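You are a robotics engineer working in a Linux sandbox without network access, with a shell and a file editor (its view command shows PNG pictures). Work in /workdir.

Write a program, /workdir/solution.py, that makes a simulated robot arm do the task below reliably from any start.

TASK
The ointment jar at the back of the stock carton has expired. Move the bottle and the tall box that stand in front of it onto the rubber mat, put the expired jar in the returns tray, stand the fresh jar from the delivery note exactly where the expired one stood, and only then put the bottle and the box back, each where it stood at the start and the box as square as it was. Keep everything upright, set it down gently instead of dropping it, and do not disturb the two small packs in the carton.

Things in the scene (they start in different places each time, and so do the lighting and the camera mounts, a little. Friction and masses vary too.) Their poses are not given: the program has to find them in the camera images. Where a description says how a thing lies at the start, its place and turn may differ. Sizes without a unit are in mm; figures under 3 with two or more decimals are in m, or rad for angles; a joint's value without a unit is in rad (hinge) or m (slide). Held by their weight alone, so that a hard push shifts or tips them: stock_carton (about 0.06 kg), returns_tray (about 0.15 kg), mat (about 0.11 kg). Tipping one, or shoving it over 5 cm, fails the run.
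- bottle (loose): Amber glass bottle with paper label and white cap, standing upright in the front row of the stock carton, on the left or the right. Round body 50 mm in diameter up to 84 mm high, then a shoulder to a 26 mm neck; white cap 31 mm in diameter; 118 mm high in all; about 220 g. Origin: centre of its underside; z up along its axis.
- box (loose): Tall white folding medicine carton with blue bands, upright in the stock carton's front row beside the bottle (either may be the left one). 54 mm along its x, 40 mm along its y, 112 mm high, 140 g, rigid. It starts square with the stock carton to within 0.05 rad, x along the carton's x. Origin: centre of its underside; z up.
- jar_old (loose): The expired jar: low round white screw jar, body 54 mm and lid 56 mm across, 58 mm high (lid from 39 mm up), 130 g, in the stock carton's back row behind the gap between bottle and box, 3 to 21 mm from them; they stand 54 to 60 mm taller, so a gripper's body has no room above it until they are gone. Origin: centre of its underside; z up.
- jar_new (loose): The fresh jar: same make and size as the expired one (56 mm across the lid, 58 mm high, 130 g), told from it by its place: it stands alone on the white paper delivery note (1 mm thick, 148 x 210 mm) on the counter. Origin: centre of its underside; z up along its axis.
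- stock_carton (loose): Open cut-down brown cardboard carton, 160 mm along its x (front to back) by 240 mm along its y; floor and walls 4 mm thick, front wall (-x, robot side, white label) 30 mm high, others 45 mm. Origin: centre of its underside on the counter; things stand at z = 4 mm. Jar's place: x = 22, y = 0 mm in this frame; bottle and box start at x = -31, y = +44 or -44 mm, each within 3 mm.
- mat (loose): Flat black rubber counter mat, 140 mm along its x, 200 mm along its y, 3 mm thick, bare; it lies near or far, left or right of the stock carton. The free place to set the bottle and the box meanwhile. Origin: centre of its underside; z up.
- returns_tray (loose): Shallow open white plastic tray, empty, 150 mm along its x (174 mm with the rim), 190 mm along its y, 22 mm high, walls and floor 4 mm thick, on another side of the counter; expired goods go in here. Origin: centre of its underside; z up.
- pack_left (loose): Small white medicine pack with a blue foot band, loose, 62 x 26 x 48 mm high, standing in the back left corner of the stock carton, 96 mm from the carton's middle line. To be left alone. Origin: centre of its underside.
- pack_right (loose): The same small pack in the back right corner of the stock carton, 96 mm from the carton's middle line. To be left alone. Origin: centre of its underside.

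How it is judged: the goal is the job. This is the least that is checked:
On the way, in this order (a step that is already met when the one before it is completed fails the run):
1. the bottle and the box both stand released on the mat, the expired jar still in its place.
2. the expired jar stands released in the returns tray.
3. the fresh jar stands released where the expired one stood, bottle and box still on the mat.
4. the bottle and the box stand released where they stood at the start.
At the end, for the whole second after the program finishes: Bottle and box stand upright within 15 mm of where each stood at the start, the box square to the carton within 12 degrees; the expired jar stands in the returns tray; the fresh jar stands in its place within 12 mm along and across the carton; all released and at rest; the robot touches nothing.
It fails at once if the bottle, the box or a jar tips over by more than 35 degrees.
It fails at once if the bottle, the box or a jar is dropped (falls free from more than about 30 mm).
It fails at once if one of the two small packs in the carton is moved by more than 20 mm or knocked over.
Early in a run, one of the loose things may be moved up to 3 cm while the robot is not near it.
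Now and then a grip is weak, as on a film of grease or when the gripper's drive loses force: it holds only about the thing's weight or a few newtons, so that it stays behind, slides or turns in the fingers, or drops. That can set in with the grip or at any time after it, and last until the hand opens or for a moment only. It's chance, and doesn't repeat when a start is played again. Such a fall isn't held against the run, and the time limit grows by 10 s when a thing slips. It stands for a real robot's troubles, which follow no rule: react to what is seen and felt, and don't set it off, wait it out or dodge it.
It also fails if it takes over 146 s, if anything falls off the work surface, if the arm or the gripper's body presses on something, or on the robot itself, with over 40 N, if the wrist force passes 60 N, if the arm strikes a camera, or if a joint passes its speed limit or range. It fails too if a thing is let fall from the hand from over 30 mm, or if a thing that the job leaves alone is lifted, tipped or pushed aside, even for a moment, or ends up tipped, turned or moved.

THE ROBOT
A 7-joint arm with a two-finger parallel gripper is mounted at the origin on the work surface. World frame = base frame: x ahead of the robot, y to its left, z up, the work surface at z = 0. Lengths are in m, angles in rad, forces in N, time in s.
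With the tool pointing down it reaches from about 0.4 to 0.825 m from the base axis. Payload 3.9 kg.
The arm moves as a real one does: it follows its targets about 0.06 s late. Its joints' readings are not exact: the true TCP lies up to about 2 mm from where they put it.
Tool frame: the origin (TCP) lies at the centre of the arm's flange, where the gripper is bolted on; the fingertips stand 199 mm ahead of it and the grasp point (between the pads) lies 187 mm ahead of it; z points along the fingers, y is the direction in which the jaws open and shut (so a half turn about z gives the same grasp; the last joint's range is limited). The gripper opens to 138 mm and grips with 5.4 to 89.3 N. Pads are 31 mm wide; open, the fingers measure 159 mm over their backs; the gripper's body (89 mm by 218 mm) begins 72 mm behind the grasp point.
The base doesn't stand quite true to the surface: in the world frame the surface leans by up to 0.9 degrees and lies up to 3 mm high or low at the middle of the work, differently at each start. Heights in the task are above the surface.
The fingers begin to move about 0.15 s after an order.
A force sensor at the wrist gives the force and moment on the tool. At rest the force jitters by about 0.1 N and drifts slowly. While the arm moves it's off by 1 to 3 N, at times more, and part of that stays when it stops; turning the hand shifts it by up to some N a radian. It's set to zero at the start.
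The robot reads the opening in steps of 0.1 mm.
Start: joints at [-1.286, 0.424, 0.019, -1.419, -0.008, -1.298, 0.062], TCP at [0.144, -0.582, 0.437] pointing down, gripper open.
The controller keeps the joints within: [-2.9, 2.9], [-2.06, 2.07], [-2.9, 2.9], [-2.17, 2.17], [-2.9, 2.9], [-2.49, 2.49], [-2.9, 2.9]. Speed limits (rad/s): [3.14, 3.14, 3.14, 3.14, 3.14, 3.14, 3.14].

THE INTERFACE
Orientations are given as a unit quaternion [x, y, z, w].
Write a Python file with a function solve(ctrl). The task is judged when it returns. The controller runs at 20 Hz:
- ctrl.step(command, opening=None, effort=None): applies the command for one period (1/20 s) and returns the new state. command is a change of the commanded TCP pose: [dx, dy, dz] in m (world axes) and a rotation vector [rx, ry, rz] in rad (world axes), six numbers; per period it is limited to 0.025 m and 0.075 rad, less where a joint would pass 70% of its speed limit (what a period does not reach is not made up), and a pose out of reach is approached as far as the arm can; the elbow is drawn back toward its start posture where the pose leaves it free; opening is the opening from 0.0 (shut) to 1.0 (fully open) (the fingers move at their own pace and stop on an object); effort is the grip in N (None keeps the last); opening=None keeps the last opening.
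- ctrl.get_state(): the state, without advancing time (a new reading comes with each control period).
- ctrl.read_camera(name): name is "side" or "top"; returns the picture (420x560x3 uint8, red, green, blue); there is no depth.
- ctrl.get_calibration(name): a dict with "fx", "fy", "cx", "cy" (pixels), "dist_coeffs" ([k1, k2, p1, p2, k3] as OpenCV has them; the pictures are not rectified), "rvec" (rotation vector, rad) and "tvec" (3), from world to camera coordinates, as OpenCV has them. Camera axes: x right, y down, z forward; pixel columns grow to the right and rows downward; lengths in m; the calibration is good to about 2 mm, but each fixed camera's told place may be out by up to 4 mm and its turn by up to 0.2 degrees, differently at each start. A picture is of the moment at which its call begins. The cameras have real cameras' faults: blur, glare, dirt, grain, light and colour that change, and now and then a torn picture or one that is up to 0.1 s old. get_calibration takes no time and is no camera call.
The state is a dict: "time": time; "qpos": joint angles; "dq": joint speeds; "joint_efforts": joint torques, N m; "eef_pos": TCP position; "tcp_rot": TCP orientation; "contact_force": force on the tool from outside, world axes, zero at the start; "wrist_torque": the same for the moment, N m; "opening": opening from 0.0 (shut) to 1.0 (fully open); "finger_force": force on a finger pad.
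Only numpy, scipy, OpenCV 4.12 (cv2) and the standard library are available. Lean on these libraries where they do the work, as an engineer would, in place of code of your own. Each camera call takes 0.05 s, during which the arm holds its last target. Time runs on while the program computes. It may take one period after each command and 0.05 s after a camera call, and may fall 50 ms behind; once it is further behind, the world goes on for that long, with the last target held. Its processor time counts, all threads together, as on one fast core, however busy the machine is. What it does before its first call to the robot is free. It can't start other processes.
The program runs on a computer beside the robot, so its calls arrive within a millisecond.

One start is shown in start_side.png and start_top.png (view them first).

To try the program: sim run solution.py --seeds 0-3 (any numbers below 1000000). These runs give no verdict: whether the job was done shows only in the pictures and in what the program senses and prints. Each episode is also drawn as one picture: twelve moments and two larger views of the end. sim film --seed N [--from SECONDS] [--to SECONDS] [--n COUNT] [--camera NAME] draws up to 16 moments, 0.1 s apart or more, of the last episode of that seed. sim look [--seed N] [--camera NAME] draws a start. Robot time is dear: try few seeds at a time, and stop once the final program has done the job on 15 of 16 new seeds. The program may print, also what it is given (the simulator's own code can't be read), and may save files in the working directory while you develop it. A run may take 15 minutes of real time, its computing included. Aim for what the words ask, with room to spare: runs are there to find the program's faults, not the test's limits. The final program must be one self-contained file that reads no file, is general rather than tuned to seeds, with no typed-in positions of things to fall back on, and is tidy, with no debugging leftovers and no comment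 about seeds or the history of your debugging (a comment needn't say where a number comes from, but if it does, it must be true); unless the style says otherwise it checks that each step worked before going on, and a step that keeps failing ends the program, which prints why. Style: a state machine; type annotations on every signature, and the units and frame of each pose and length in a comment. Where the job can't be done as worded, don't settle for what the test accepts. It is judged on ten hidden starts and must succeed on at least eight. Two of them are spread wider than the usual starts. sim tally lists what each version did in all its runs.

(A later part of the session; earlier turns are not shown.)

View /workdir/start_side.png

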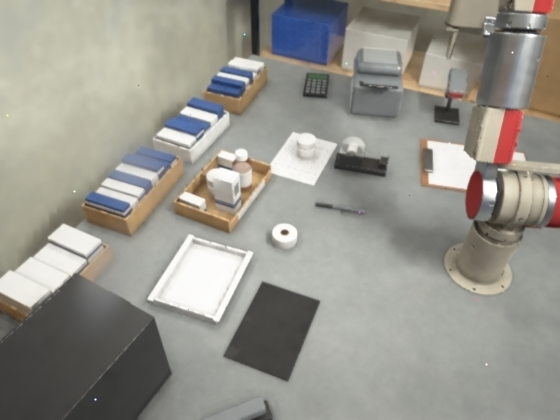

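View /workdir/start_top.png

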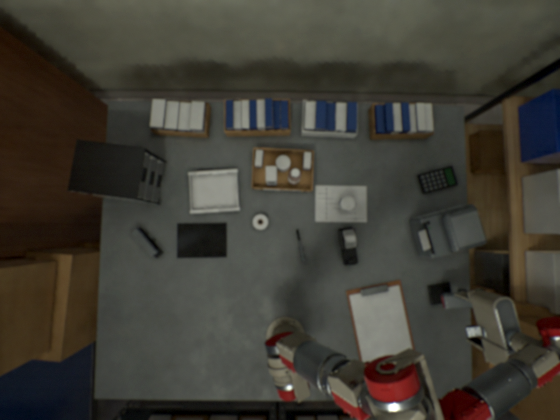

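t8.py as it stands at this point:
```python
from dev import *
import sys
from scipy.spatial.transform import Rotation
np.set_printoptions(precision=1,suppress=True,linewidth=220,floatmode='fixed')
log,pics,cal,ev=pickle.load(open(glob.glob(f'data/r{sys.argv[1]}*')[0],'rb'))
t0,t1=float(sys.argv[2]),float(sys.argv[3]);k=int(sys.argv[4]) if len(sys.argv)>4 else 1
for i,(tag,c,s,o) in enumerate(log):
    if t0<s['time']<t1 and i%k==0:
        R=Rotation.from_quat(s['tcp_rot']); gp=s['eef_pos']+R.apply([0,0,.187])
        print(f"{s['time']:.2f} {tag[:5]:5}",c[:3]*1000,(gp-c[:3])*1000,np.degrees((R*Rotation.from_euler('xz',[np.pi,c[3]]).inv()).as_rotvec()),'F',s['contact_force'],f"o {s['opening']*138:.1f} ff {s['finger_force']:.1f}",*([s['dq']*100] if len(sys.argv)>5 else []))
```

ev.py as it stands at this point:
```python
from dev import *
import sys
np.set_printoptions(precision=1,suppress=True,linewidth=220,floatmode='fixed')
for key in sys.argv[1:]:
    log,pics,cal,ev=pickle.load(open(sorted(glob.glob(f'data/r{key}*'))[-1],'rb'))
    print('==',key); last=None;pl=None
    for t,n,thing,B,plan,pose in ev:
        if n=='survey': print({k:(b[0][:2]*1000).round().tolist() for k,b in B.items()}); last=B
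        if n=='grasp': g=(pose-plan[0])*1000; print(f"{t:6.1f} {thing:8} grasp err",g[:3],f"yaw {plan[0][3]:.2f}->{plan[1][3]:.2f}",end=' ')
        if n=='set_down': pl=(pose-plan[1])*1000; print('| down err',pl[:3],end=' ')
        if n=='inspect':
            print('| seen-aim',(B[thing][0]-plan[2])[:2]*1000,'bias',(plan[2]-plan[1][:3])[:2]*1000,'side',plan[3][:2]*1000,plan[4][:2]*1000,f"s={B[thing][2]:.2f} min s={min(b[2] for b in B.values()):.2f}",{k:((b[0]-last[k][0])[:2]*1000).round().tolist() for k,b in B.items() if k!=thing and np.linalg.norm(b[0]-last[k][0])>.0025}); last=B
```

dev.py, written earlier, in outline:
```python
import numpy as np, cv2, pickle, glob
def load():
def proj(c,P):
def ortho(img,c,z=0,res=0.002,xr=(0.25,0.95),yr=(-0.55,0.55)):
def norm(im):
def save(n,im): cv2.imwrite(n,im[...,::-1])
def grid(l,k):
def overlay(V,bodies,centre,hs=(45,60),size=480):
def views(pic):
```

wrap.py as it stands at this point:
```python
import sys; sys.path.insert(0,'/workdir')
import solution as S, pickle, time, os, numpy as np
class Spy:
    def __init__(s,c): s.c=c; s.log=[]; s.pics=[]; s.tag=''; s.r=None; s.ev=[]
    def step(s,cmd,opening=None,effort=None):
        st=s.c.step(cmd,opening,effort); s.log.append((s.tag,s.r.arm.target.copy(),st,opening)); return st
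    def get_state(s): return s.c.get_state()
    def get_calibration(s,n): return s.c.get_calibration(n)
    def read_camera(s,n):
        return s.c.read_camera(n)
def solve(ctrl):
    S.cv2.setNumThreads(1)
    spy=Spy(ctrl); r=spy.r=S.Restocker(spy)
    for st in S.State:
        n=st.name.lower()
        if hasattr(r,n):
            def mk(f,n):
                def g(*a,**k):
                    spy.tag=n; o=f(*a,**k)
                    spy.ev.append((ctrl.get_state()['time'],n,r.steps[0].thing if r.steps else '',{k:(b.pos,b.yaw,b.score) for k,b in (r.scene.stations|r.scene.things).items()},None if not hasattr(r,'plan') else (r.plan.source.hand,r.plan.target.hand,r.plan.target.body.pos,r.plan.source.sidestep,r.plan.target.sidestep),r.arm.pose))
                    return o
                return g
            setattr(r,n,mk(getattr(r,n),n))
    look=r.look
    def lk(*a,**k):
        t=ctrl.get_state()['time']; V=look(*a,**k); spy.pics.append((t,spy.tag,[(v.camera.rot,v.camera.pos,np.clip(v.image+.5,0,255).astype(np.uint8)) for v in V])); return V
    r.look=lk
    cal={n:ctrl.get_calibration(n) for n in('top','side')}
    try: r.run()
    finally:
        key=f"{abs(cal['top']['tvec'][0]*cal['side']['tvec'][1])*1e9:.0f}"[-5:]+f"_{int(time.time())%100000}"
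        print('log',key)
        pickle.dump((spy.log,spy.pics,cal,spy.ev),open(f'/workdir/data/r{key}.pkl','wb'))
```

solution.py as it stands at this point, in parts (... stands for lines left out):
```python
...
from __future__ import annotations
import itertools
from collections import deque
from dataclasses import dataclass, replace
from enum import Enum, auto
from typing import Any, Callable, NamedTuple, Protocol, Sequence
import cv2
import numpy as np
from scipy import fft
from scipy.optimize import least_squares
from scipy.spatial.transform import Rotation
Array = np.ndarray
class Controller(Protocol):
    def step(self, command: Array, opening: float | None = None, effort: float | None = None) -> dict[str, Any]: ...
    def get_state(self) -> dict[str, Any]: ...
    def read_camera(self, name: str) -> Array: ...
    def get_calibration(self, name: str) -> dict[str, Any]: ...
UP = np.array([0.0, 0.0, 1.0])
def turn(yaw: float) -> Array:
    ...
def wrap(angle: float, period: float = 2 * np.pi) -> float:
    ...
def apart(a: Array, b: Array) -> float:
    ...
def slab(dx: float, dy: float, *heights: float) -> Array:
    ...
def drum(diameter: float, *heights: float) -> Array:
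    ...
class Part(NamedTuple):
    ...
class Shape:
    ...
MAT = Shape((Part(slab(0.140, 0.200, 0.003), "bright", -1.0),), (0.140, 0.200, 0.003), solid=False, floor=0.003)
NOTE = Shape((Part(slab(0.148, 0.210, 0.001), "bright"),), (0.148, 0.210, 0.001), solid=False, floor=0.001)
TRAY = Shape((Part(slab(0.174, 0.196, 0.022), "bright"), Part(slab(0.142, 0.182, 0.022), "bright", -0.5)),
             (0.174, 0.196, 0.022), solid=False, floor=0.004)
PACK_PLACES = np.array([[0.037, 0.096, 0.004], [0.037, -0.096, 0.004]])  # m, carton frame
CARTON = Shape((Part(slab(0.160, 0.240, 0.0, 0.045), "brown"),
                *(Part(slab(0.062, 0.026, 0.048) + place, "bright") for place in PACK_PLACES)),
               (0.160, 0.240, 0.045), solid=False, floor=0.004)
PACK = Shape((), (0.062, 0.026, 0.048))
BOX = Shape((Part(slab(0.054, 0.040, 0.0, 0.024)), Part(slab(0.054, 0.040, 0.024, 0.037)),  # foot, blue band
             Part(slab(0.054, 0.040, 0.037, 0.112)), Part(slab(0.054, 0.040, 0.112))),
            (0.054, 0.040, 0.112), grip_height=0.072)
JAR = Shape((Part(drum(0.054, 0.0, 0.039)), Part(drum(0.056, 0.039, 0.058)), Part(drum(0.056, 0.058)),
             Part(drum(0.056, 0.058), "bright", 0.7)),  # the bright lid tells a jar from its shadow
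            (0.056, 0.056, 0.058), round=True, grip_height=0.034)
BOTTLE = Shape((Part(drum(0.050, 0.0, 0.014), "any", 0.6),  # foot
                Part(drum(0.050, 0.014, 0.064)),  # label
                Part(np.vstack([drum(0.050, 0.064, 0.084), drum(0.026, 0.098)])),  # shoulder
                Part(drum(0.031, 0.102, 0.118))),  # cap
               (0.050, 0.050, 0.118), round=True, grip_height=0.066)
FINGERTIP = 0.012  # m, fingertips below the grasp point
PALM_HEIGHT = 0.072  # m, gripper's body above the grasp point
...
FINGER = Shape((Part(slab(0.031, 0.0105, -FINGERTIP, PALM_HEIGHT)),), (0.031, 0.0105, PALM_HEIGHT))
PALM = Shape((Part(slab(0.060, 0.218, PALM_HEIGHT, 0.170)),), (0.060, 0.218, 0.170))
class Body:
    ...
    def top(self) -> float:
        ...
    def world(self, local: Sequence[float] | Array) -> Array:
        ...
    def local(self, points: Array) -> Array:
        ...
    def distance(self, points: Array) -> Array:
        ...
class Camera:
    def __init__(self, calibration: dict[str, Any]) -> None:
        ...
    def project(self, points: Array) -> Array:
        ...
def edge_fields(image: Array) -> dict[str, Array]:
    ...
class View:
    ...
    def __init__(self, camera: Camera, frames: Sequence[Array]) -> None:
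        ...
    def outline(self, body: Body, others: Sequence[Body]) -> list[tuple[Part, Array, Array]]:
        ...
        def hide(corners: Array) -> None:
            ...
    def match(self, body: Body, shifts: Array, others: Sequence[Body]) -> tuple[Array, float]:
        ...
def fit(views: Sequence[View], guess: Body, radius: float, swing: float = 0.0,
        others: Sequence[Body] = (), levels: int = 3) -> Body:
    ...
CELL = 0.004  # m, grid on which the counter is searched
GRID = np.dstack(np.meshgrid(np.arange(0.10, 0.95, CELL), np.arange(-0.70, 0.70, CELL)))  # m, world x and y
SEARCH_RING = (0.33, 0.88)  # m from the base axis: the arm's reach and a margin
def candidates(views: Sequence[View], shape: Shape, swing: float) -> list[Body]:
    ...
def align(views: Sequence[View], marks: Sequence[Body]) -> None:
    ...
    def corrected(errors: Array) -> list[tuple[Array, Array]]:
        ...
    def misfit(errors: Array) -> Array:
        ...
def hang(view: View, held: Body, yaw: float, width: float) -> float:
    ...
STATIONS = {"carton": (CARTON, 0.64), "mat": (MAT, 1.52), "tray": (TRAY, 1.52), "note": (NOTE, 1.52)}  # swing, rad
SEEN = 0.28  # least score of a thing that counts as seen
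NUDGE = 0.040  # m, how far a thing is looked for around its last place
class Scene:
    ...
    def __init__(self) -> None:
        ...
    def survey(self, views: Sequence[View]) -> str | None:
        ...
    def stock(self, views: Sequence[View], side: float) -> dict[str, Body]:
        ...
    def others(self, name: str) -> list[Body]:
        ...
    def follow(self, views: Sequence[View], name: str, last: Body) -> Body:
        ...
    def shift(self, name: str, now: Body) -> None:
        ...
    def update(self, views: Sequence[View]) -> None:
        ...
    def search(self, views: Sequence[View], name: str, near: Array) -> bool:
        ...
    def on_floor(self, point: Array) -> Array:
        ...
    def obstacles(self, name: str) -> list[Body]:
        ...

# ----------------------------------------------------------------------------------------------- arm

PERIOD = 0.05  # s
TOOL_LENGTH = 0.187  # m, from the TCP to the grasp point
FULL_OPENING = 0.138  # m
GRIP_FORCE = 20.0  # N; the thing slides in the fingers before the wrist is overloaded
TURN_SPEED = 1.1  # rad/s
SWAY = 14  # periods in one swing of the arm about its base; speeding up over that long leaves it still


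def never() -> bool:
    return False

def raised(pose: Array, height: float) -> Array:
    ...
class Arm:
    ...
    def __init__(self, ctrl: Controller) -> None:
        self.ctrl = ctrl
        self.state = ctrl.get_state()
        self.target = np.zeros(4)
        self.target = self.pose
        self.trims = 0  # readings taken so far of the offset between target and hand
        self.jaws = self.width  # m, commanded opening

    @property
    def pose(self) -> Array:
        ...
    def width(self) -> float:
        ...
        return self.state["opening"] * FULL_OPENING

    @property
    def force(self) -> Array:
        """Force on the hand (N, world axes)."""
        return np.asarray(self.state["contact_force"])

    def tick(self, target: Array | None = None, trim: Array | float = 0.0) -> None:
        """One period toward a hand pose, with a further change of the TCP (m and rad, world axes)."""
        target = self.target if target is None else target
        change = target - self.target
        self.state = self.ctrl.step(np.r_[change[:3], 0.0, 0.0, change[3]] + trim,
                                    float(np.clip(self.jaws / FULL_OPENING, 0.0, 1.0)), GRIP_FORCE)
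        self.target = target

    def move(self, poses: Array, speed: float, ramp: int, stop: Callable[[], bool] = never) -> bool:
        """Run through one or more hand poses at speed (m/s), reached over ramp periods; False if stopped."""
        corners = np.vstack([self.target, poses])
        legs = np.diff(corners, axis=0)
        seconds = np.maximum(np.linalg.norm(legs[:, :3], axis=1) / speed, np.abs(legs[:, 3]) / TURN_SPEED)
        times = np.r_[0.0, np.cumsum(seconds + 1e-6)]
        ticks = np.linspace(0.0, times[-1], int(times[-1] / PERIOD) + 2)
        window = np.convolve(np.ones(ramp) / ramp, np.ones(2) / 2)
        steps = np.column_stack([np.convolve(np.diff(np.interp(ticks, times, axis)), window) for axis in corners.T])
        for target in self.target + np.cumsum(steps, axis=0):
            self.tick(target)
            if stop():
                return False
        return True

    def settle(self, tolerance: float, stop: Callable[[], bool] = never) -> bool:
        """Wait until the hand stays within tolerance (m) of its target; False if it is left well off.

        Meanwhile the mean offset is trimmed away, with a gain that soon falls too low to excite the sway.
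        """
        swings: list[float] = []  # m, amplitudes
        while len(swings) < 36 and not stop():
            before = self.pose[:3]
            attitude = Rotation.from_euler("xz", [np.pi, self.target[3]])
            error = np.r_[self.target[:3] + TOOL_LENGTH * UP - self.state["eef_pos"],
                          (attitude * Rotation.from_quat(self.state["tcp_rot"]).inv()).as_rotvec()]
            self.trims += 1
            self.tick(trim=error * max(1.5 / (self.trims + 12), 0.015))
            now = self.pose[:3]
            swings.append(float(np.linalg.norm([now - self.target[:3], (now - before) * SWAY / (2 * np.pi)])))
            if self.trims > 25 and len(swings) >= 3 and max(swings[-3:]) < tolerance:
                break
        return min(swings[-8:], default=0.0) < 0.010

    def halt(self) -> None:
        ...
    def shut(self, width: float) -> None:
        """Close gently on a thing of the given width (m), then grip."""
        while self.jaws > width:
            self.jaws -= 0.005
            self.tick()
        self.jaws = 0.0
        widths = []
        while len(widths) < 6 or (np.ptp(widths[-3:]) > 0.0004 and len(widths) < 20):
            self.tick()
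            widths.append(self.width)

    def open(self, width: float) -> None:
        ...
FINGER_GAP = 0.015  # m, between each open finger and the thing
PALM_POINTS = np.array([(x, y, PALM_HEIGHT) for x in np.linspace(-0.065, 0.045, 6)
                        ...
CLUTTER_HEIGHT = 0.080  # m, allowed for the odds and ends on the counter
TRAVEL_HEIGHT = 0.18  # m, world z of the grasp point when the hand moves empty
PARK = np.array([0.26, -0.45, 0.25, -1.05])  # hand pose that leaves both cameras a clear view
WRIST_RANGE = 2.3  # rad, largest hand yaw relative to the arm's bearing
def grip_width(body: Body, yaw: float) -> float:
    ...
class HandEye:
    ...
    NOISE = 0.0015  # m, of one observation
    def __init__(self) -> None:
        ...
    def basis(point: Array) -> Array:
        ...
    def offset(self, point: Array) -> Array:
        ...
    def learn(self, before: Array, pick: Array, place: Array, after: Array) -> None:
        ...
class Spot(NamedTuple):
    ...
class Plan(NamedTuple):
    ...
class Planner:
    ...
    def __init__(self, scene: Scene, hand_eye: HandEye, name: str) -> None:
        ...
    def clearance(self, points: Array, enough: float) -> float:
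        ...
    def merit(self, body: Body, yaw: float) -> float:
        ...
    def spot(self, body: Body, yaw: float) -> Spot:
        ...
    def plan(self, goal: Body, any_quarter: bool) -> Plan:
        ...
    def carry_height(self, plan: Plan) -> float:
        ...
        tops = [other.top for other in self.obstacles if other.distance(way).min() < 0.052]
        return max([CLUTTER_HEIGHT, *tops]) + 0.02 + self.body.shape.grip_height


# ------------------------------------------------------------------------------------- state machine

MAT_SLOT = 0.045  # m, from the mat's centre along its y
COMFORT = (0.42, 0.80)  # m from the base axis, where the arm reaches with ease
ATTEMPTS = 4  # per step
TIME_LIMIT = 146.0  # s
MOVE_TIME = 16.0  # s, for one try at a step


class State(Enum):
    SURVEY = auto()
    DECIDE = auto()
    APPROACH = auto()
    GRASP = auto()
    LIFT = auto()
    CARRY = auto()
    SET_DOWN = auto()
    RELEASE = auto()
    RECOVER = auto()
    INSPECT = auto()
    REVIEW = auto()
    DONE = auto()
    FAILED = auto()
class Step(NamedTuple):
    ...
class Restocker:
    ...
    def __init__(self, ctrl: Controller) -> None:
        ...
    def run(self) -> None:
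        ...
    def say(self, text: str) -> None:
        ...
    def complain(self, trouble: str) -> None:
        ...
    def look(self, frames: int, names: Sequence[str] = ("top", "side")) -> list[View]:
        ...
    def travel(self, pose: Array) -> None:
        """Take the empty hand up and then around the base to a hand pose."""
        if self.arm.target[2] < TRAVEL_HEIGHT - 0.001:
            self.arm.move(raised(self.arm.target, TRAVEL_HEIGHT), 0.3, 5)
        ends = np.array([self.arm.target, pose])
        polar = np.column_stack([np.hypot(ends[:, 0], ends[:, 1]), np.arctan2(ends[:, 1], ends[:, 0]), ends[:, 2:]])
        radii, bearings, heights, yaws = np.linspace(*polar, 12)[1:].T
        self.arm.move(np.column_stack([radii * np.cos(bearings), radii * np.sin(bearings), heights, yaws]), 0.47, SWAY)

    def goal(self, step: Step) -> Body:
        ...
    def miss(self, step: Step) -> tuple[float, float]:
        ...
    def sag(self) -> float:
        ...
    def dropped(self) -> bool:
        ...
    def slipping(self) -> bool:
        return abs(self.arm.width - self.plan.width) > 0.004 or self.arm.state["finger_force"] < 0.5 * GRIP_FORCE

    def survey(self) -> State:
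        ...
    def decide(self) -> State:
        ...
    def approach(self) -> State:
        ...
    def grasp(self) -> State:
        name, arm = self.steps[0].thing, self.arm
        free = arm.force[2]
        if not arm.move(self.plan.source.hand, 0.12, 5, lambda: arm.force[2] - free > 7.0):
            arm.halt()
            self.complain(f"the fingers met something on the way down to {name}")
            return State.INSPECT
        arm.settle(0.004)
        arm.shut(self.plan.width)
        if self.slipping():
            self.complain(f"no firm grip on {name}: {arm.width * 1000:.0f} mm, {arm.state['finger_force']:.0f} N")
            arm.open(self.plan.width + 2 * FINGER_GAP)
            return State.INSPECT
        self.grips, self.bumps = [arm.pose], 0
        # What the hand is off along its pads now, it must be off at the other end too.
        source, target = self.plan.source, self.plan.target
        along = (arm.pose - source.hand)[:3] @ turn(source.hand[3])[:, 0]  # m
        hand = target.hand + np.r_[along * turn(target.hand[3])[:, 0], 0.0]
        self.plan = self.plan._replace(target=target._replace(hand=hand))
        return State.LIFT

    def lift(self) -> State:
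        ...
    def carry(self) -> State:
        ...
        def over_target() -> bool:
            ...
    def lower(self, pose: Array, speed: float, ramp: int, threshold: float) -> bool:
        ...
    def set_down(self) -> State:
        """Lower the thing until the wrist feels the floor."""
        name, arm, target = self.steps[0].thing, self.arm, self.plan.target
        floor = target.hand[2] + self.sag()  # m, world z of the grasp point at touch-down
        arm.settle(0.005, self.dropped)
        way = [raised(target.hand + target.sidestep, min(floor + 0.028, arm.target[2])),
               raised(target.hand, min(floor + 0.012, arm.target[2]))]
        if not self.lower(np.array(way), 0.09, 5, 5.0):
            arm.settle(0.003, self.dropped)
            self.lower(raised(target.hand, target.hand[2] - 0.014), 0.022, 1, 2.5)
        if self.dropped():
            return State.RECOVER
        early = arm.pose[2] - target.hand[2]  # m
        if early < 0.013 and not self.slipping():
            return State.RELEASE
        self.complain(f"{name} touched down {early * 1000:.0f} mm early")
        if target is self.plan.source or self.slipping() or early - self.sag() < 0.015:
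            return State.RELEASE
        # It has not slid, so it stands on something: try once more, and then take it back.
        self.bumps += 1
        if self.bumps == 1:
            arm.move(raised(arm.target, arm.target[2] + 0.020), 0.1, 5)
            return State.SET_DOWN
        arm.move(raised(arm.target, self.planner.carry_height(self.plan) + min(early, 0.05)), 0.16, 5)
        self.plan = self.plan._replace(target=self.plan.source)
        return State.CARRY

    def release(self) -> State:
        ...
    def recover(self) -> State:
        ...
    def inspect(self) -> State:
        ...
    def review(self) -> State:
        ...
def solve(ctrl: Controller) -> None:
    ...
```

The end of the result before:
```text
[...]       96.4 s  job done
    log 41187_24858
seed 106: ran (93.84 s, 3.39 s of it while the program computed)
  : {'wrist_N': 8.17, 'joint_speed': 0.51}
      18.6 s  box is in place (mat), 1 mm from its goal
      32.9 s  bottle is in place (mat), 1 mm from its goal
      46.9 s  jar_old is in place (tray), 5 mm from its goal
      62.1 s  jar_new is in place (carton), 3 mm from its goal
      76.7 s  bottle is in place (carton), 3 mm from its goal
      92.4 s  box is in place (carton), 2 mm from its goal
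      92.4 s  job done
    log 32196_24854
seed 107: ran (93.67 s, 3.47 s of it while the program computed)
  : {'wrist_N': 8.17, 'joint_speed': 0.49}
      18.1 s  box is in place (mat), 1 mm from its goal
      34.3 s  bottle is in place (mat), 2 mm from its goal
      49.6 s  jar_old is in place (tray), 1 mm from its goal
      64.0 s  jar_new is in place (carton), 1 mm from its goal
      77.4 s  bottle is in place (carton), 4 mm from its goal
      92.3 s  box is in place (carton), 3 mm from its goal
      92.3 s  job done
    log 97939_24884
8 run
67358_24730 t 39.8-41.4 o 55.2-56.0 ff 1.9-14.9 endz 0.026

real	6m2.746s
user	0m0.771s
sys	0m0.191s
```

```bash
cd /workdir; python3 t8.py 67358 39.0 42.2 | cut -c1-130; python3 ev.py 67358 48486; ls pics | tail -9
```

```bash
cd /workdir; cp $(ls -t pics/film_*_103.png | head -1) z.png
```

View /workdir/z.png

```text
39.02 grasp [678.2  43.9  38.0] [-0.2 -2.7 -0.1] [-0.0  0.0 -0.2] F [-0.7  0.2 -2.3] o 86.0 ff 0.0
39.07 grasp [678.2  43.9  38.0] [-0.2 -1.6  0.1] [ 0.0 -0.0 -0.2] F [-0.7  0.0 -1.7] o 86.0 ff 0.0
39.12 grasp [678.2  43.9  38.0] [-0.3 -0.8  0.1] [-0.0 -0.0 -0.1] F [-0.7  0.0 -1.3] o 86.0 ff 0.0
39.17 grasp [678.2  43.9  38.0] [-0.6 -0.0 -0.0] [-0.0  0.0 -0.0] F [-1.0 -0.2 -1.9] o 86.0 ff 0.0
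39.22 grasp [678.2  43.9  38.0] [-0.7  0.6  0.1] [-0.0 -0.0  0.0] F [-0.7 -0.0 -1.6] o 86.0 ff 0.0
39.27 grasp [678.2  43.9  38.0] [-0.8  1.1  0.1] [-0.0  0.0  0.1] F [-0.7  0.1 -1.6] o 86.0 ff 0.0
39.32 grasp [678.2  43.9  38.0] [-1.1  1.6  0.0] [-0.0  0.0  0.1] F [-0.8  0.2 -1.8] o 82.9 ff 0.0
39.37 grasp [678.2  43.9  38.0] [-1.1  1.9 -0.1] [-0.0  0.0  0.2] F [-0.5  0.1 -1.5] o 78.6 ff 0.0
39.42 grasp [678.2  43.9  38.0] [-1.5  2.1 -0.4] [-0.0  0.1  0.2] F [-1.1  0.1 -1.5] o 73.9 ff 0.0
39.47 grasp [678.2  43.9  38.0] [-1.5  2.2 -0.5] [-0.0  0.1  0.2] F [-0.6 -0.5 -1.4] o 69.0 ff 0.3
39.52 grasp [678.2  43.9  38.0] [-1.6  1.9 -0.5] [-0.0  0.1  0.2] F [-0.8 -0.3 -1.2] o 64.0 ff 0.3
39.57 grasp [678.2  43.9  38.0] [-1.7  1.1 -0.6] [-0.1  0.1  0.1] F [-0.8 -0.7 -1.0] o 59.0 ff 0.4
39.62 grasp [678.2  43.9  38.0] [-1.7  0.5 -0.6] [-0.0  0.1  0.0] F [-0.7  0.8 -0.3] o 55.2 ff 20.0
39.67 grasp [678.2  43.9  38.0] [-1.7  0.4 -0.6] [0.0 0.1 0.0] F [-0.5  0.7 -0.0] o 55.2 ff 20.0
39.72 grasp [678.2  43.9  38.0] [-1.7  0.4 -0.6] [-0.0  0.1  0.0] F [-0.1  0.0  0.2] o 55.2 ff 20.0
39.77 lift  [678.2  43.9  38.0] [-1.8  0.5 -0.6] [-0.0  0.1  0.1] F [ 0.1 -0.1 -0.5] o 55.4 ff 14.9
39.82 lift  [678.2  43.9  38.7] [-2.1  0.5 -1.4] [-0.0  0.2  0.1] F [-0.4 -0.3 -2.3] o 55.9 ff 3.0
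40.02 set_d [678.2  43.9  41.0] [-1.6  0.6 -2.3] [-0.0  0.2  0.0] F [-1.3  0.1 -1.9] o 56.0 ff 2.0
40.07 set_d [678.2  43.9  41.0] [-1.3  0.6 -2.1] [-0.0  0.2  0.0] F [-0.9  0.2 -1.8] o 56.0 ff 2.0
40.12 set_d [678.2  43.9  41.0] [-1.1  0.6 -1.9] [-0.0  0.2  0.0] F [-1.0  0.1 -1.8] o 56.0 ff 2.0
40.17 set_d [678.2  43.9  41.0] [-1.0  0.7 -1.7] [-0.0  0.1  0.1] F [-0.9 -0.1 -1.8] o 56.0 ff 2.0
40.22 set_d [678.2  43.9  41.0] [-0.9  0.7 -1.5] [-0.0  0.1  0.1] F [-0.9  0.0 -1.8] o 56.0 ff 2.0
40.27 set_d [678.2  43.9  41.0] [-0.8  0.7 -1.4] [-0.0  0.1  0.1] F [-1.0  0.1 -2.0] o 56.0 ff 2.0
40.32 set_d [678.2  43.9  41.0] [-0.7  0.7 -1.3] [-0.0  0.1  0.0] F [-1.0  0.2 -2.1] o 56.0 ff 2.0
40.37 set_d [678.2  43.9  41.0] [-0.7  0.7 -1.2] [-0.0  0.1  0.0] F [-1.1  0.1 -2.0] o 56.0 ff 2.0
40.42 set_d [678.2  43.9  41.0] [-0.6  0.7 -1.1] [-0.0  0.1  0.1] F [-0.9 -0.1 -2.0] o 56.0 ff 2.0
40.47 set_d [678.2  43.9  41.0] [-0.6  0.7 -1.0] [-0.0  0.1  0.1] F [-0.9  0.0 -2.0] o 56.0 ff 2.0
40.52 set_d [678.2  43.9  41.0] [-0.5  0.7 -0.9] [-0.0  0.1  0.1] F [-1.0  0.2 -2.0] o 56.0 ff 2.0
40.57 set_d [678.2  43.9  41.0] [-0.5  0.7 -0.8] [-0.0  0.1  0.1] F [-0.8  0.0 -2.1] o 56.0 ff 2.0
40.62 set_d [678.2  43.9  41.0] [-0.5  0.7 -0.7] [-0.0  0.1  0.0] F [-0.9  0.3 -2.0] o 56.0 ff 2.0
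40.67 set_d [678.2  43.9  40.4] [-0.5  0.5 -0.2] [-0.0  0.1  0.0] F [-0.9  0.2 -1.9] o 56.0 ff 2.0
40.72 set_d [678.2  43.9  39.4] [-0.5  0.3  0.9] [-0.0  0.0  0.0] F [-1.3  0.2 -1.6] o 56.0 ff 2.0
40.77 set_d [678.2  43.9  38.3] [-0.3  0.1  2.0] [-0.0  0.0 -0.0] F [-1.3  0.1 -1.8] o 56.0 ff 2.0
40.82 set_d [678.2  43.9  37.2] [ 0.1 -0.1  3.1] [-0.0 -0.1 -0.0] F [-0.9  0.2 -1.8] o 56.0 ff 2.0
40.87 set_d [678.2  43.9  36.2] [ 0.5 -0.1  4.2] [-0.0 -0.2 -0.0] F [-1.1  0.4 -1.5] o 56.0 ff 2.0
40.92 set_d [678.2  43.9  35.1] [ 0.9 -0.2  5.0] [-0.0 -0.2 -0.0] F [-1.4  0.6 -1.0] o 56.0 ff 2.0
40.97 set_d [678.2  43.9  34.1] [ 1.5 -0.1  4.9] [ 0.0 -0.3 -0.0] F [-0.9  0.3 -1.3] o 56.0 ff 2.0
41.02 set_d [678.2  43.9  33.0] [ 1.9 -0.0  4.6] [ 0.0 -0.3 -0.0] F [-1.0  0.1 -1.4] o 55.9 ff 2.0
41.07 set_d [678.2  43.9  31.9] [2.3 0.1 4.3] [ 0.0 -0.4 -0.0] F [-0.9  0.1 -1.6] o 55.9 ff 2.0
41.12 set_d [678.2  43.9  30.9] [2.7 0.1 4.0] [ 0.0 -0.4 -0.0] F [-0.9  0.3 -1.7] o 55.8 ff 2.0
41.17 set_d [678.2  43.9  29.8] [2.9 0.1 3.7] [ 0.0 -0.4 -0.0] F [-0.9  0.2 -1.9] o 55.2 ff 2.5
41.22 set_d [678.2  43.9  28.8] [3.2 0.1 3.2] [ 0.0 -0.4 -0.0] F [-0.9  0.4 -1.6] o 55.2 ff 1.9
41.27 set_d [678.2  43.9  27.7] [3.2 0.1 2.6] [ 0.0 -0.5 -0.0] F [-0.5  0.5 -1.5] o 55.2 ff 2.0
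41.32 set_d [678.2  43.9  26.6] [2.9 0.1 2.0] [ 0.0 -0.4 -0.0] F [-0.9  0.5 -1.8] o 55.2 ff 2.0
41.37 set_d [678.2  43.9  25.6] [2.4 0.0 1.6] [ 0.0 -0.4 -0.0] F [-0.8  0.6 -1.9] o 55.2 ff 2.0
41.42 set_d [678.2  43.9  24.5] [ 1.8 -0.1  1.3] [ 0.0 -0.3 -0.0] F [-0.7  0.5 -1.9] o 55.2 ff 2.0
41.47 relea [678.2  43.9  24.0] [ 1.2 -0.2  0.8] [ 0.0 -0.2 -0.0] F [-0.8  0.1 -2.3] o 55.2 ff 2.0
41.52 relea [678.2  43.9  24.0] [ 0.9 -0.2  0.6] [ 0.0 -0.2 -0.0] F [-0.8  0.1 -2.0] o 55.2 ff 2.0
41.57 relea [678.2  43.9  24.0] [ 0.9 -0.2  0.6] [ 0.0 -0.2 -0.0] F [-0.6  0.1 -2.0] o 55.2 ff 2.0
41.62 relea [678.2  43.9  24.0] [ 0.8 -0.4  0.6] [-0.0 -0.2 -0.0] F [-0.7  0.1 -1.9] o 61.2 ff 0.0
41.67 relea [678.2  43.9  24.0] [ 0.8 -0.5  0.6] [-0.0 -0.2 -0.0] F [-0.7 -0.1 -1.8] o 72.2 ff 0.0
41.72 relea [678.2  43.9  24.0] [ 0.7 -0.5  0.6] [-0.0 -0.2 -0.0] F [-0.7 -0.1 -1.8] o 81.0 ff 0.0
41.77 relea [678.2  43.9  24.0] [ 0.7 -0.4  0.6] [-0.0 -0.2 -0.0] F [-0.6 -0.1 -1.8] o 84.3 ff 0.0
41.82 inspe [678.2  43.9  24.0] [ 0.6 -0.3  0.5] [-0.0 -0.1 -0.0] F [-0.6  0.1 -1.8] o 85.3 ff 0.0
41.87 inspe [678.2  43.9  25.4] [-0.2 -0.3 -0.8] [-0.0 -0.0 -0.0] F [ 0.0 -0.1 -1.5] o 85.8 ff 0.0
41.92 inspe [678.2  43.9  29.7] [-3.0 -0.5 -4.9] [-0.0  0.4 -0.0] F [ 0.4 -0.2 -2.4] o 85.9 ff 0.0
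41.97 inspe [678.2  43.9  36.8] [-7.3 -0.8 -9.2] [-0.1  1.1 -0.0] F [-2.1  0.9 -5.6] o 86.0 ff 0.0
42.02 inspe [678.2  43.9  46.7] [-10.7  -1.5 -10.4] [-0.2  1.7 -0.0] F [-3.2  0.8 -3.9] o 86.0 ff 0.0
42.07 inspe [678.2  43.9  59.5] [-10.3  -1.8 -10.4] [-0.2  1.6 -0.1] F [-1.4  1.2 -3.2] o 86.0 ff 0.0
42.12 inspe [678.2  43.9  73.6] [-7.7 -1.9 -9.9] [-0.2  1.2 -0.1] F [-0.5  0.3 -2.5] o 86.0 ff 0.0
42.17 inspe [678.2  43.9  87.8] [-5.4 -2.0 -8.9] [-0.2  0.9 -0.1] F [ 0.2 -0.5 -1.1] o 86.0 ff 0.0
== 67358
{'carton': [656.0, 44.0], 'mat': [349.0, 344.0], 'tray': [640.0, -261.0], 'note': [471.0, -227.0], 'bottle': [619.0, 81.0], 'box': [627.0, -6.0], 'jar_old': [677.0, 48.0], 'jar_new': [460.0, -248.0]}
   9.1 bottle   grasp err [-2.3 -1.2 -0.5] yaw 0.14->1.71 | down err [-0.1  1.1 -2.3] | seen-aim [-3.7 10.1] bias [-0.4  2.5] side [-3.0  3.0] [0.0 0.0] s=0.88 min s=0.70 {'tray': [15.0, 21.0]}
  24.8 box      grasp err [ 0.3 -1.9  0.7] yaw 0.08->-1.55 | down err [-0.3 -0.4 -1.1] | seen-aim [-1.2  1.2] bias [-3.3  5.4] side [ 3.0 -6.0] [0.0 0.0] s=0.95 min s=0.70 {}
  39.7 jar_old  grasp err [-1.7  0.4 -0.6] yaw 0.14->-1.43 | down err [  1.8  -0.1 -12.2] | seen-aim [-0.7  3.7] bias [-2.9  4.2] side [0.0 0.0] [0.0 0.0] s=0.99 min s=0.70 {}
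  50.2 jar_old  grasp err [-1.1 -0.0 -0.5] yaw 0.14->-1.43 | down err [-0.2 -0.6 -0.8] | seen-aim [0.0 8.9] bias [-2.4  2.0] side [0.0 0.0] [0.0 0.0] s=0.66 min s=0.66 {}
  63.4 jar_new  grasp err [-0.6 -0.1  0.2] yaw -1.43->0.14 | down err [0.5 0.8 1.2] | seen-aim [2.3 0.0] bias [-3.1  9.6] side [0.0 0.0] [0.0 0.0] s=0.99 min s=0.65 {}
  78.3 box      grasp err [-1.7 -1.1 -1.0] yaw -1.53->0.11 | down err [-0.1  0.3  0.9] | seen-aim [-1.7  0.0] bias [-4.0  9.3] side [0.0 0.0] [ 3.0 -3.0] s=0.76 min s=0.65 {}
  93.2 bottle   grasp err [-1.7  2.3 -0.6] yaw 1.71->0.14 | down err [-0.0  0.4  1.2] | seen-aim [ 0.8 -2.0] bias [-5.7  8.2] side [0.0 0.0] [0.0 3.0] s=0.47 min s=0.47 {}
== 48486
{'carton': [637.0, 10.0], 'mat': [523.0, 306.0], 'tray': [331.0, 342.0], 'note': [560.0, -366.0], 'bottle': [598.0, -32.0], 'box': [614.0, 54.0], 'jar_old': [660.0, 5.0], 'jar_new': [569.0, -368.0]}
   7.5 box      grasp err [-1.9 -0.4 -0.3] yaw -0.09->-1.58 | down err [0.2 0.1 2.4] | seen-aim [-3.5 -4.3] bias [-0.0 -1.8] side [0.0 9.0] [0.0 0.0] s=0.94 min s=0.52 {'tray': [-8.0, -21.0]}
  21.9 bottle   grasp err [-2.1 -0.1 -0.8] yaw -0.15->-1.72 | down err [ 0.2 -0.1  2.2] | seen-aim [ 0.7 -1.2] bias [-3.7 -3.4] side [0.0 0.0] [0.0 0.0] s=0.68 min s=0.68 {}
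  36.4 jar_old  grasp err [-2.0 -1.0 -0.8] yaw -0.15->1.42 | down err [-0.4 -0.7  3.6] | seen-aim [-1.8  3.0] bias [-2.9 -0.2] side [0.0 0.0] [0.0 0.0] s=0.67 min s=0.67 {}
  50.8 jar_new  grasp err [-0.5  0.3 -1.8] yaw -1.72->-0.15 | down err [ 0.7  0.5 -0.7] | seen-aim [5.5 3.5] bias [-3.7 -0.7] side [0.0 0.0] [0.0 0.0] s=0.99 min s=0.71 {}
  65.4 jar_new  grasp err [-1.4  0.2 -0.8] yaw -0.15->-0.15 | down err [ 0.4  0.4 -0.8] | seen-aim [0.7 1.2] bias [-2.6  2.0] side [0.0 0.0] [0.0 0.0] s=0.95 min s=0.69 {}
  78.5 bottle   grasp err [-0.2  0.2 -0.0] yaw -1.72->-0.15 | down err [ 0.4 -0.3 -2.6] | seen-aim [-0.7 -3.0] bias [-4.2  2.6] side [0.0 0.0] [0.0 0.0] s=0.55 min s=0.55 {}
  93.4 box      grasp err [-0.1 -0.5 -0.2] yaw -1.58->-0.12 | down err [ 0.5 -0.6 -3.0] | seen-aim [ 0.7 -0.7] bias [-4.5  1.6] side [0.0 0.0] [-3.0  6.0] s=0.77 min s=0.58 {}
look_17.png
look_2.png
look_3.png
look_4.png
look_5.png
look_6.png
look_7.png
look_8.png
look_9.png
```

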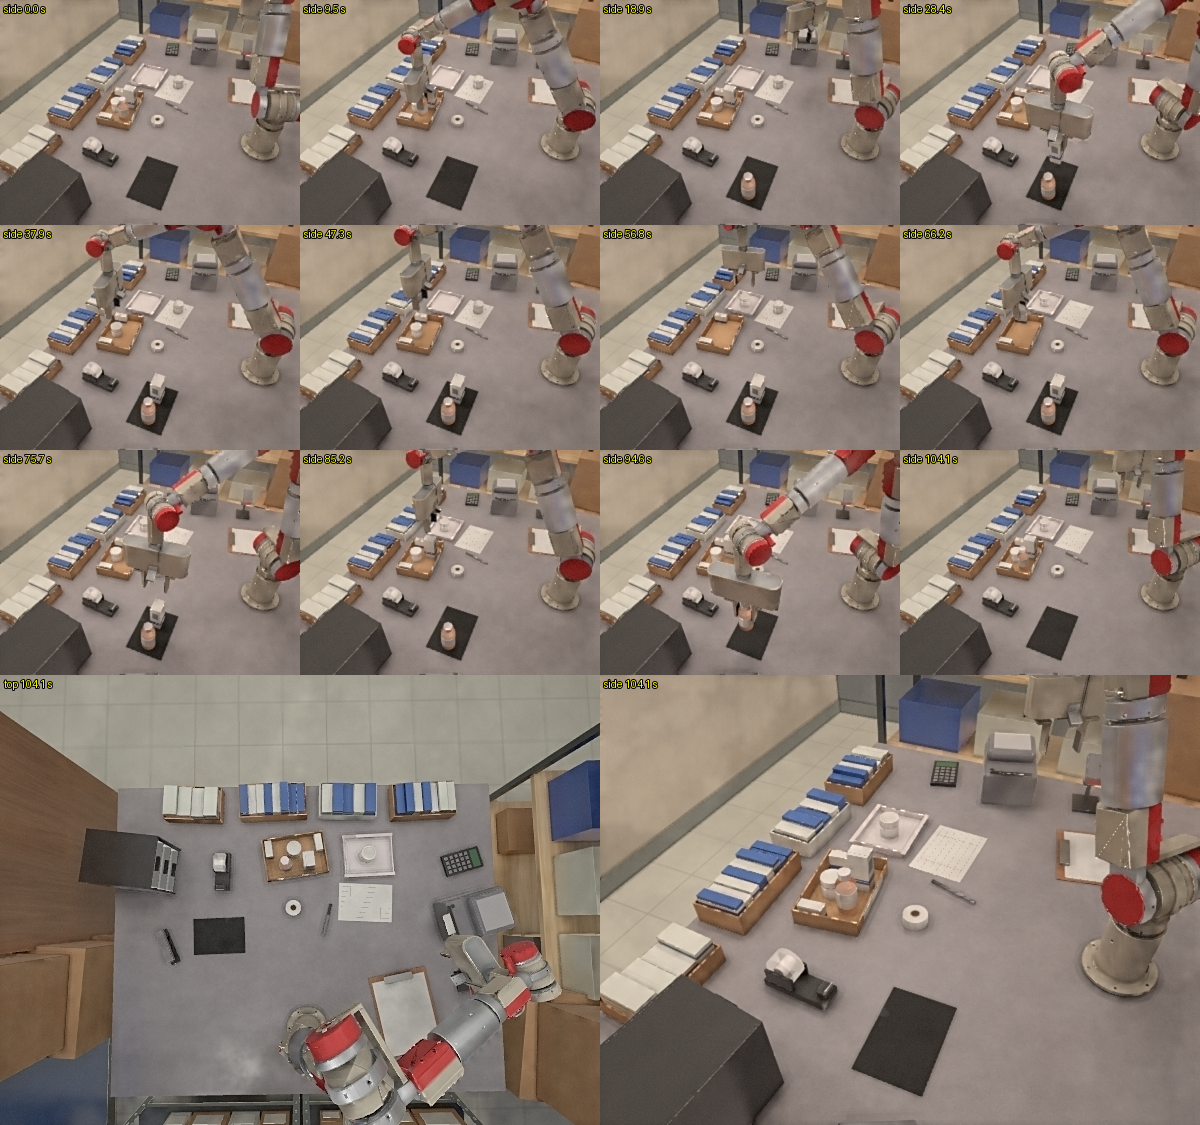

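```bash
cd /workdir; cat > t16.py <<'E'
from dev import *
import itertools,sys
np.set_printoptions(precision=1,suppress=True,linewidth=200)
Q=[];P=[]
for f in sorted(glob.glob('data/r[0-9]*')):
    log,pics,cal,ev=pickle.load(open(f,'rb')); out=[]
    for tag,g in itertools.groupby(log,key=lambda l:l[0]):
        g=list(g)
        if tag=='set_down':
            z=np.array([l[1][2] for l in g]); fz=np.array([l[2]['contact_force'][2] for l in g]); dz=np.diff(z)
            slow=[i for i in range(len(dz)) if abs(dz[i]+.00108)<.0001]; i0=slow[0]
            for a,b in zip(slow,slow[1:]):
                if b-a>1:i0=b
            out.append(f"{(fz[i0:-3]-fz[i0-1]).max(initial=0):.1f}/{(fz[-3:]-fz[i0-1]).max():.1f}")
    e=[e for e in ev if e[1]=='decide'][-2]
    first=[e for e in ev if e[1]=='inspect'][0]
    print(f[5:12],out,'final bias',(e[4][2]-e[4][1][:3])[:2]*1000,'first seen-hand',(first[3][first[2]][0]-first[4][1][:3])[:2]*1000)
    for l in log:
        if abs(l[2]['qpos'][2])<.08: Q.append(l[2]['qpos']);P.append(l[2]['eef_pos'])
Q=np.array(Q);P=np.array(P); a=Q[:,1];b=Q[:,1]-Q[:,3]
A=np.c_[np.exp(1j*a),np.exp(1j*b),np.ones(len(a))]; y=P[:,2]+1j*np.hypot(P[:,0],P[:,1]); c=np.linalg.lstsq(A,y,rcond=None)[0]
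print(np.round(c*1000),np.abs(A@c-y).max())
for z in(.035,.07,.18,.21,.25): print(z,c[2].imag+np.sqrt((abs(c[0])+abs(c[1]))**2-(z+.187-c[2].real)**2),np.sqrt(abs(c[0]+c[1]*np.exp(2.17j))**2-(z+.187-c[2].real)**2))
E
python3 t16.py
```

```text
r21518_ ['0.2/7.4', '0.9/14.3', '0.2/6.0', '0.0/7.5', '0.4/9.3', '0.4/8.2'] final bias [-0.6  1.8] first seen-hand [ 0.7 -5.5]
r32196_ ['0.0/8.4', '1.0/4.4', '0.3/5.0', '0.3/5.6', '0.6/7.6', '0.6/8.3'] final bias [ 1.7 -0.3] first seen-hand [-1.1  2. ]
r41187_ ['0.4/5.5', '0.1/6.8', '0.3/19.6', '0.2/8.2', '0.1/8.5', '0.2/6.6'] final bias [1.7 3. ] first seen-hand [3.  2.2]
r48486_ ['0.3/7.4', '0.4/6.1', '0.3/7.3', '0.4/7.0', '1.1/7.5', '0.4/5.6', '0.2/8.7'] final bias [-4.   1.5] first seen-hand [-3.5 -6.2]
r67358_ ['0.4/9.9', '0.7/8.2', '1.0/0.2', '0.3/5.2', '0.2/3.3', '0.3/5.4', '0.5/5.9'] final bias [-3.3  8.6] first seen-hand [-4.1 12.5]
r88909_ ['0.1/10.0', '0.2/11.1', '1.0/14.9', '0.9/7.1', '0.2/4.5', '0.5/8.2'] final bias [2.3 1.1] first seen-hand [1.8 0.5]
r95669_ ['0.2/6.8', '0.2/10.9', '0.1/16.6', '0.4/6.7', '0.1/9.1', '0.0/9.0'] final bias [-0.7 -1.6] first seen-hand [ 1.9 -5.1]
r97939_ ['0.2/8.7', '0.9/9.5', '0.4/5.0', '0.3/5.7', '0.1/7.0', '0.3/5.0'] final bias [ 0.9 -0.9] first seen-hand [ 1.3 -0.5]
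[505.+0.j 405.-3.j  84.-1.j] 0.010490346652709238
0.035 0.8988604415722898 0.4146178144752367
0.07 0.8928039380700696 0.40131034526413617
0.18 0.8643237290192367 0.3331291678913119
0.21 0.8539380671646684 0.30515281050518545
0.25 0.8382234658164555 0.2578937082822197
```

```bash
cd /workdir; cat > t17.py <<'E'
from dev import *
from solution import *
np.set_printoptions(precision=4,suppress=True,linewidth=200)
log=[l for f in sorted(glob.glob('data/r[0-9]*'))[:4] for l in pickle.load(open(f,'rb'))[0][::15]]
Q=np.array([l[2]['qpos'] for l in log]);P=np.array([l[2]['eef_pos'] for l in log]);RT=Rotation.from_quat([l[2]['tcp_rot'] for l in log])
best=None
for sg in itertools.product((1,-1),repeat=3):
    Rs=[Rotation.identity(len(Q))]
    for ax,q in zip('zyzyzyz',(Q[:,0],Q[:,1],sg[0]*Q[:,2],-Q[:,3],sg[1]*Q[:,4],-Q[:,5],sg[2]*Q[:,6])): Rs.append(Rs[-1]*Rotation.from_euler(ax,q))
    A=np.stack([Rs[k].as_matrix()[:,:,2] for k in(0,2,4,6)],-1).reshape(-1,4); c=np.linalg.lstsq(A,P.ravel(),rcond=None)[0]
    print(sg,c,np.abs(A@c-P.ravel()).max())
print(Q.min(0),Q.max(0))
r=[]
for d in load():
    V=[View(Camera(d[n+'_cal']),d[n]) for n in ('top','side')]; s=Scene(); s.survey(V); r.append(np.hypot(*s.things['jar_new'].pos[:2]))
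print(np.sort(r))
E
python3 t17.py
```

```text
(1, 1, 1) [-0.0785  0.5198  0.3973 -0.148 ] 0.055034769897611524
(1, 1, -1) [-0.0785  0.5198  0.3973 -0.148 ] 0.055034769897611524
(1, -1, 1) [ 0.0671  0.5202  0.3969 -0.0019] 0.05631710204530227
(1, -1, -1) [ 0.0671  0.5202  0.3969 -0.0019] 0.05631710204530227
(-1, 1, 1) [-0.8215  0.6002  0.3316 -0.7975] 0.24709827124219264
(-1, 1, -1) [-0.8215  0.6002  0.3316 -0.7975] 0.24709827124219264
(-1, -1, 1) [0.9068 0.9508 0.1465 1.3363] 0.31223086034490277
(-1, -1, -1) [0.9068 0.9508 0.1465 1.3363] 0.31223086034490277
[-1.2911  0.162  -0.5912 -2.153  -0.2354 -1.2944 -0.8964] [ 0.9875  0.7868  0.4079 -1.2098  0.2334 -0.614   2.3295]
[0.4357 0.4357 0.4444 0.4504 0.4508 0.4539 0.4541 0.457  0.4602 0.4666 0.4704 0.4732 0.4804 0.4808 0.4899 0.4924 0.4931 0.5092 0.5129 0.5205 0.5455 0.5515 0.5559 0.5562 0.5837 0.601  0.604  0.6062
 0.6274 0.6316 0.6328 0.6542 0.6577 0.6707 0.6742 0.6829 0.7005 0.7102]
```

```bash
cd /workdir; python3 - <<'E'
from dev import *
log=[l for f in sorted(glob.glob('data/r[0-9]*')) for l in pickle.load(open(f,'rb'))[0]]
X=np.array([(np.hypot(*l[2]['eef_pos'][:2]),l[2]['eef_pos'][2]-.187,l[2]['qpos'][3],l[2]['qpos'][2]) for l in log])
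m=X[:,2]<-2.0; A=np.c_[np.ones(m.sum()),X[m,0],X[m,1]]; c=np.linalg.lstsq(A,X[m,2],rcond=None)[0]; print(c,X[X[:,2].argmin()])
for z in(.025,.035,.07,.14,.18): print(z,(-2.17-c[0]-c[2]*z)/c[1],(-2.13-c[0]-c[2]*z)/c[1])
E
```

```text
[-2.92764988  1.8630566   0.66106412] [ 0.41563585  0.03829031 -2.15318743 -0.04146869]
0.025 0.3977996572320697 0.4192697510808117
0.035 0.3942513800508261 0.41572147389956804
0.07 0.3818324099164734 0.40330250376521537
0.14 0.35699446964776793 0.3784645634965099
0.18 0.3428013609227934 0.3642714547715354
```

```bash
cd /workdir; python3 - <<'E'
s=open('solution.py').read()
def rep(a,b):
    global s
    assert s.count(a)==1,a
    s=s.replace(a,b)
rep("TURN_SPEED = 1.1","FIRM_FORCE = 70.0  # N, asked for when the grip fades\nTURN_SPEED = 1.1")
rep("        self.jaws = self.width  # m, commanded opening\n","        self.jaws = self.width  # m, commanded opening\n        self.effort = GRIP_FORCE  # N\n")
rep("0.0, 1.0)), GRIP_FORCE)","0.0, 1.0)), self.effort)")
rep('''    def tick(self''','''    @property
    def weak(self) -> bool:
        """The jaws are told to grip but hardly press."""
        return self.jaws == 0.0 and self.state["finger_force"] < GRIP_FORCE / 2

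    def tick(self''')
rep('''            self.tick(target)
            if stop():''','''            self.tick(target)
            if self.weak:
                self.effort = FIRM_FORCE
            if stop():''')
rep('''        while self.jaws > width:''','''        self.effort = GRIP_FORCE
        while self.jaws > width:''')
rep('''or self.arm.state["finger_force"] < 0.5 * GRIP_FORCE''',"or self.arm.weak")
rep('''            if self.trims > 25 and''','''            if len(swings) == 14 and min(swings) > 0.007:
                self.trims = min(self.trims, 10)  # the offset itself has changed
            if self.trims > 25 and''')
rep("TRAVEL_HEIGHT), 0.3, 5)","TRAVEL_HEIGHT), 0.22, 8)")
rep("arm.settle(0.005, self.dropped)","arm.settle(0.005, self.slipping)")
rep("arm.settle(0.003, self.dropped)","arm.settle(0.003, self.slipping)")
rep('''        if early < 0.013 and not self.slipping():
            return State.RELEASE
''','''        if self.slipping():
            self.complain(f"{name} was set down with a loose grip")
            return State.RELEASE
        if early < 0.013:
            return State.RELEASE
''')
rep("if target is self.plan.source or self.slipping() or early","if target is self.plan.source or early")
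rep("COMFORT = (0.42, 0.80)","COMFORT = (0.425, 0.80)")
open('solution.py','w').write(s)
w=open('wrap.py').read()
w=w.replace("        st=s.c.step(cmd","""        s.n=s.n+1 if s.tag==s.last else 0; s.last=s.tag
        for f in s.faults:
            thing,station,tag,n,dur,done=f
            if not done and s.r.steps and s.r.steps[0][:2]==(thing,station) and s.tag==tag and s.n>=n:
                s.hold=dur; s.w=s.r.arm.width; f[5]=True; print('INJECT',f,round(s.c.get_state()['time'],2),s.r.arm.pose.round(3))
        if s.hold>0: s.hold-=1; opening=(s.w+.003)/.138
        st=s.c.step(cmd""").replace("s.ev=[]","s.ev=[]; s.n=0; s.last=''; s.hold=0; s.faults=FAULTS")
for name,F in dict(a="[['bottle','mat','carry',20,5,False],['jar_new','carton','carry',22,5,False]]",b="[['box','mat','lift',9,1,False],['box','carton','carry',18,5,False],['jar_old','tray','lift',2,12,False]]",c="[['bottle','mat','lift',9,1,False],['box','mat','carry',18,1,False],['bottle','carton','carry',18,1,False]]").items():
    open(f'inj_{name}.py','w').write(w.replace("class Spy","FAULTS="+F+"\nclass Spy"))
E
rm data/r[0-9]*; for x in a:110 b:111 c:112; do (sim run inj_${x%:*}.py --seeds ${x#*:} > o_${x%:*}.txt 2>&1) ; done; cat o_?.txt
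```

```text
seed 110: ran (51.83 s, 2.92 s of it while the program computed)
  peaks (forces smoothed over 0.04 s; joint_speed as a share of its limit): {'wrist_N': 8.69, 'joint_speed': 0.46}
  printed:
      16.6 s  box is in place (mat), 2 mm from its goal
    INJECT ['bottle', 'mat', 'carry', 20, 5, True] 24.6 [ 0.513 -0.129  0.168 -0.626]
      25.2 s  bottle slipped out of the hand
      31.9 s  no firm grip on bottle: 0 mm, 0 N
      39.3 s  no firm grip on bottle: 0 mm, 0 N
      46.6 s  no firm grip on bottle: 0 mm, 0 N
      50.5 s  giving up: no firm grip on bottle: 0 mm, 0 N
    log 50629_25163
seed 110 drawn, picture: /workdir/pics/film_62_110.png
1 run
seed 111: ran (142.32 s, 7.22 s of it while the program computed)
  peaks (forces smoothed over 0.04 s; joint_speed as a share of its limit): {'wrist_N': 12.74, 'joint_speed': 0.48}
  printed:
    INJECT ['box', 'mat', 'lift', 9, 1, True] 9.29 [ 0.636 -0.084  0.114  0.043]
       9.5 s  box is slipping
      10.4 s  box touched down 28 mm early
      27.8 s  box is in place (mat), 6 mm from its goal
      42.5 s  bottle is in place (mat), 1 mm from its goal
    INJECT ['jar_old', 'tray', 'lift', 2, 12, True] 48.85 [ 0.687 -0.025  0.038  0.065]
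      49.0 s  jar_old is slipping
      49.9 s  jar_old touched down 14 mm early
      70.5 s  jar_old is in place (tray), 3 mm from its goal
      85.6 s  jar_new is in place (carton), 2 mm from its goal
     101.6 s  bottle is in place (carton), 4 mm from its goal
    INJECT ['box', 'carton', 'carry', 18, 5, True] 107.38 [ 0.634 -0.267  0.175 -0.938]
     107.9 s  box slipped out of the hand
     112.6 s  box stands 17 mm and 21 degrees off
     128.4 s  box stands 13 mm and 10 degrees off
     131.3 s  the fingers met something on the way down to box
     134.7 s  box stands 18 mm and 10 degrees off
     137.6 s  the fingers met something on the way down to box
     140.9 s  box stands 21 mm and 3 degrees off
     140.9 s  giving up: box stands 21 mm and 3 degrees off
    log 48272_25407
seed 111 drawn, picture: /workdir/pics/film_63_111.png
1 run
seed 112: ran (142.33 s, 4.48 s of it while the program computed)
  peaks (forces smoothed over 0.04 s; joint_speed as a share of its limit): {'wrist_N': 28.97, 'joint_speed': 0.49}
  printed:
    INJECT ['bottle', 'mat', 'lift', 9, 1, True] 7.98 [ 0.575  0.078  0.108 -0.194]
       8.2 s  bottle is slipping
       9.2 s  bottle touched down 24 mm early
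      28.5 s  bottle is in place (mat), 0 mm from its goal
    INJECT ['box', 'mat', 'carry', 18, 1, True] 35.41 [ 0.593  0.037  0.174 -0.714]
      38.8 s  box touched down 30 mm early
      42.4 s  box is in place (mat), 1 mm from its goal
      58.9 s  jar_old is in place (tray), 7 mm from its goal
      74.1 s  jar_new stands 7 mm and 0 degrees off
      89.4 s  jar_new is in place (carton), 1 mm from its goal
     105.6 s  box is in place (carton), 2 mm from its goal
    INJECT ['bottle', 'carton', 'carry', 18, 1, True] 111.37 [ 0.587 -0.166  0.168 -1.225]
     115.4 s  bottle touched down 19 mm early
     116.9 s  bottle touched down 19 mm early
     122.4 s  bottle touched down 22 mm early
     140.9 s  bottle is in place (carton), 2 mm from its goal
     140.9 s  job done
    log 67109_25640
seed 112 drawn, picture: /workdir/pics/film_64_112.png
1 run
```

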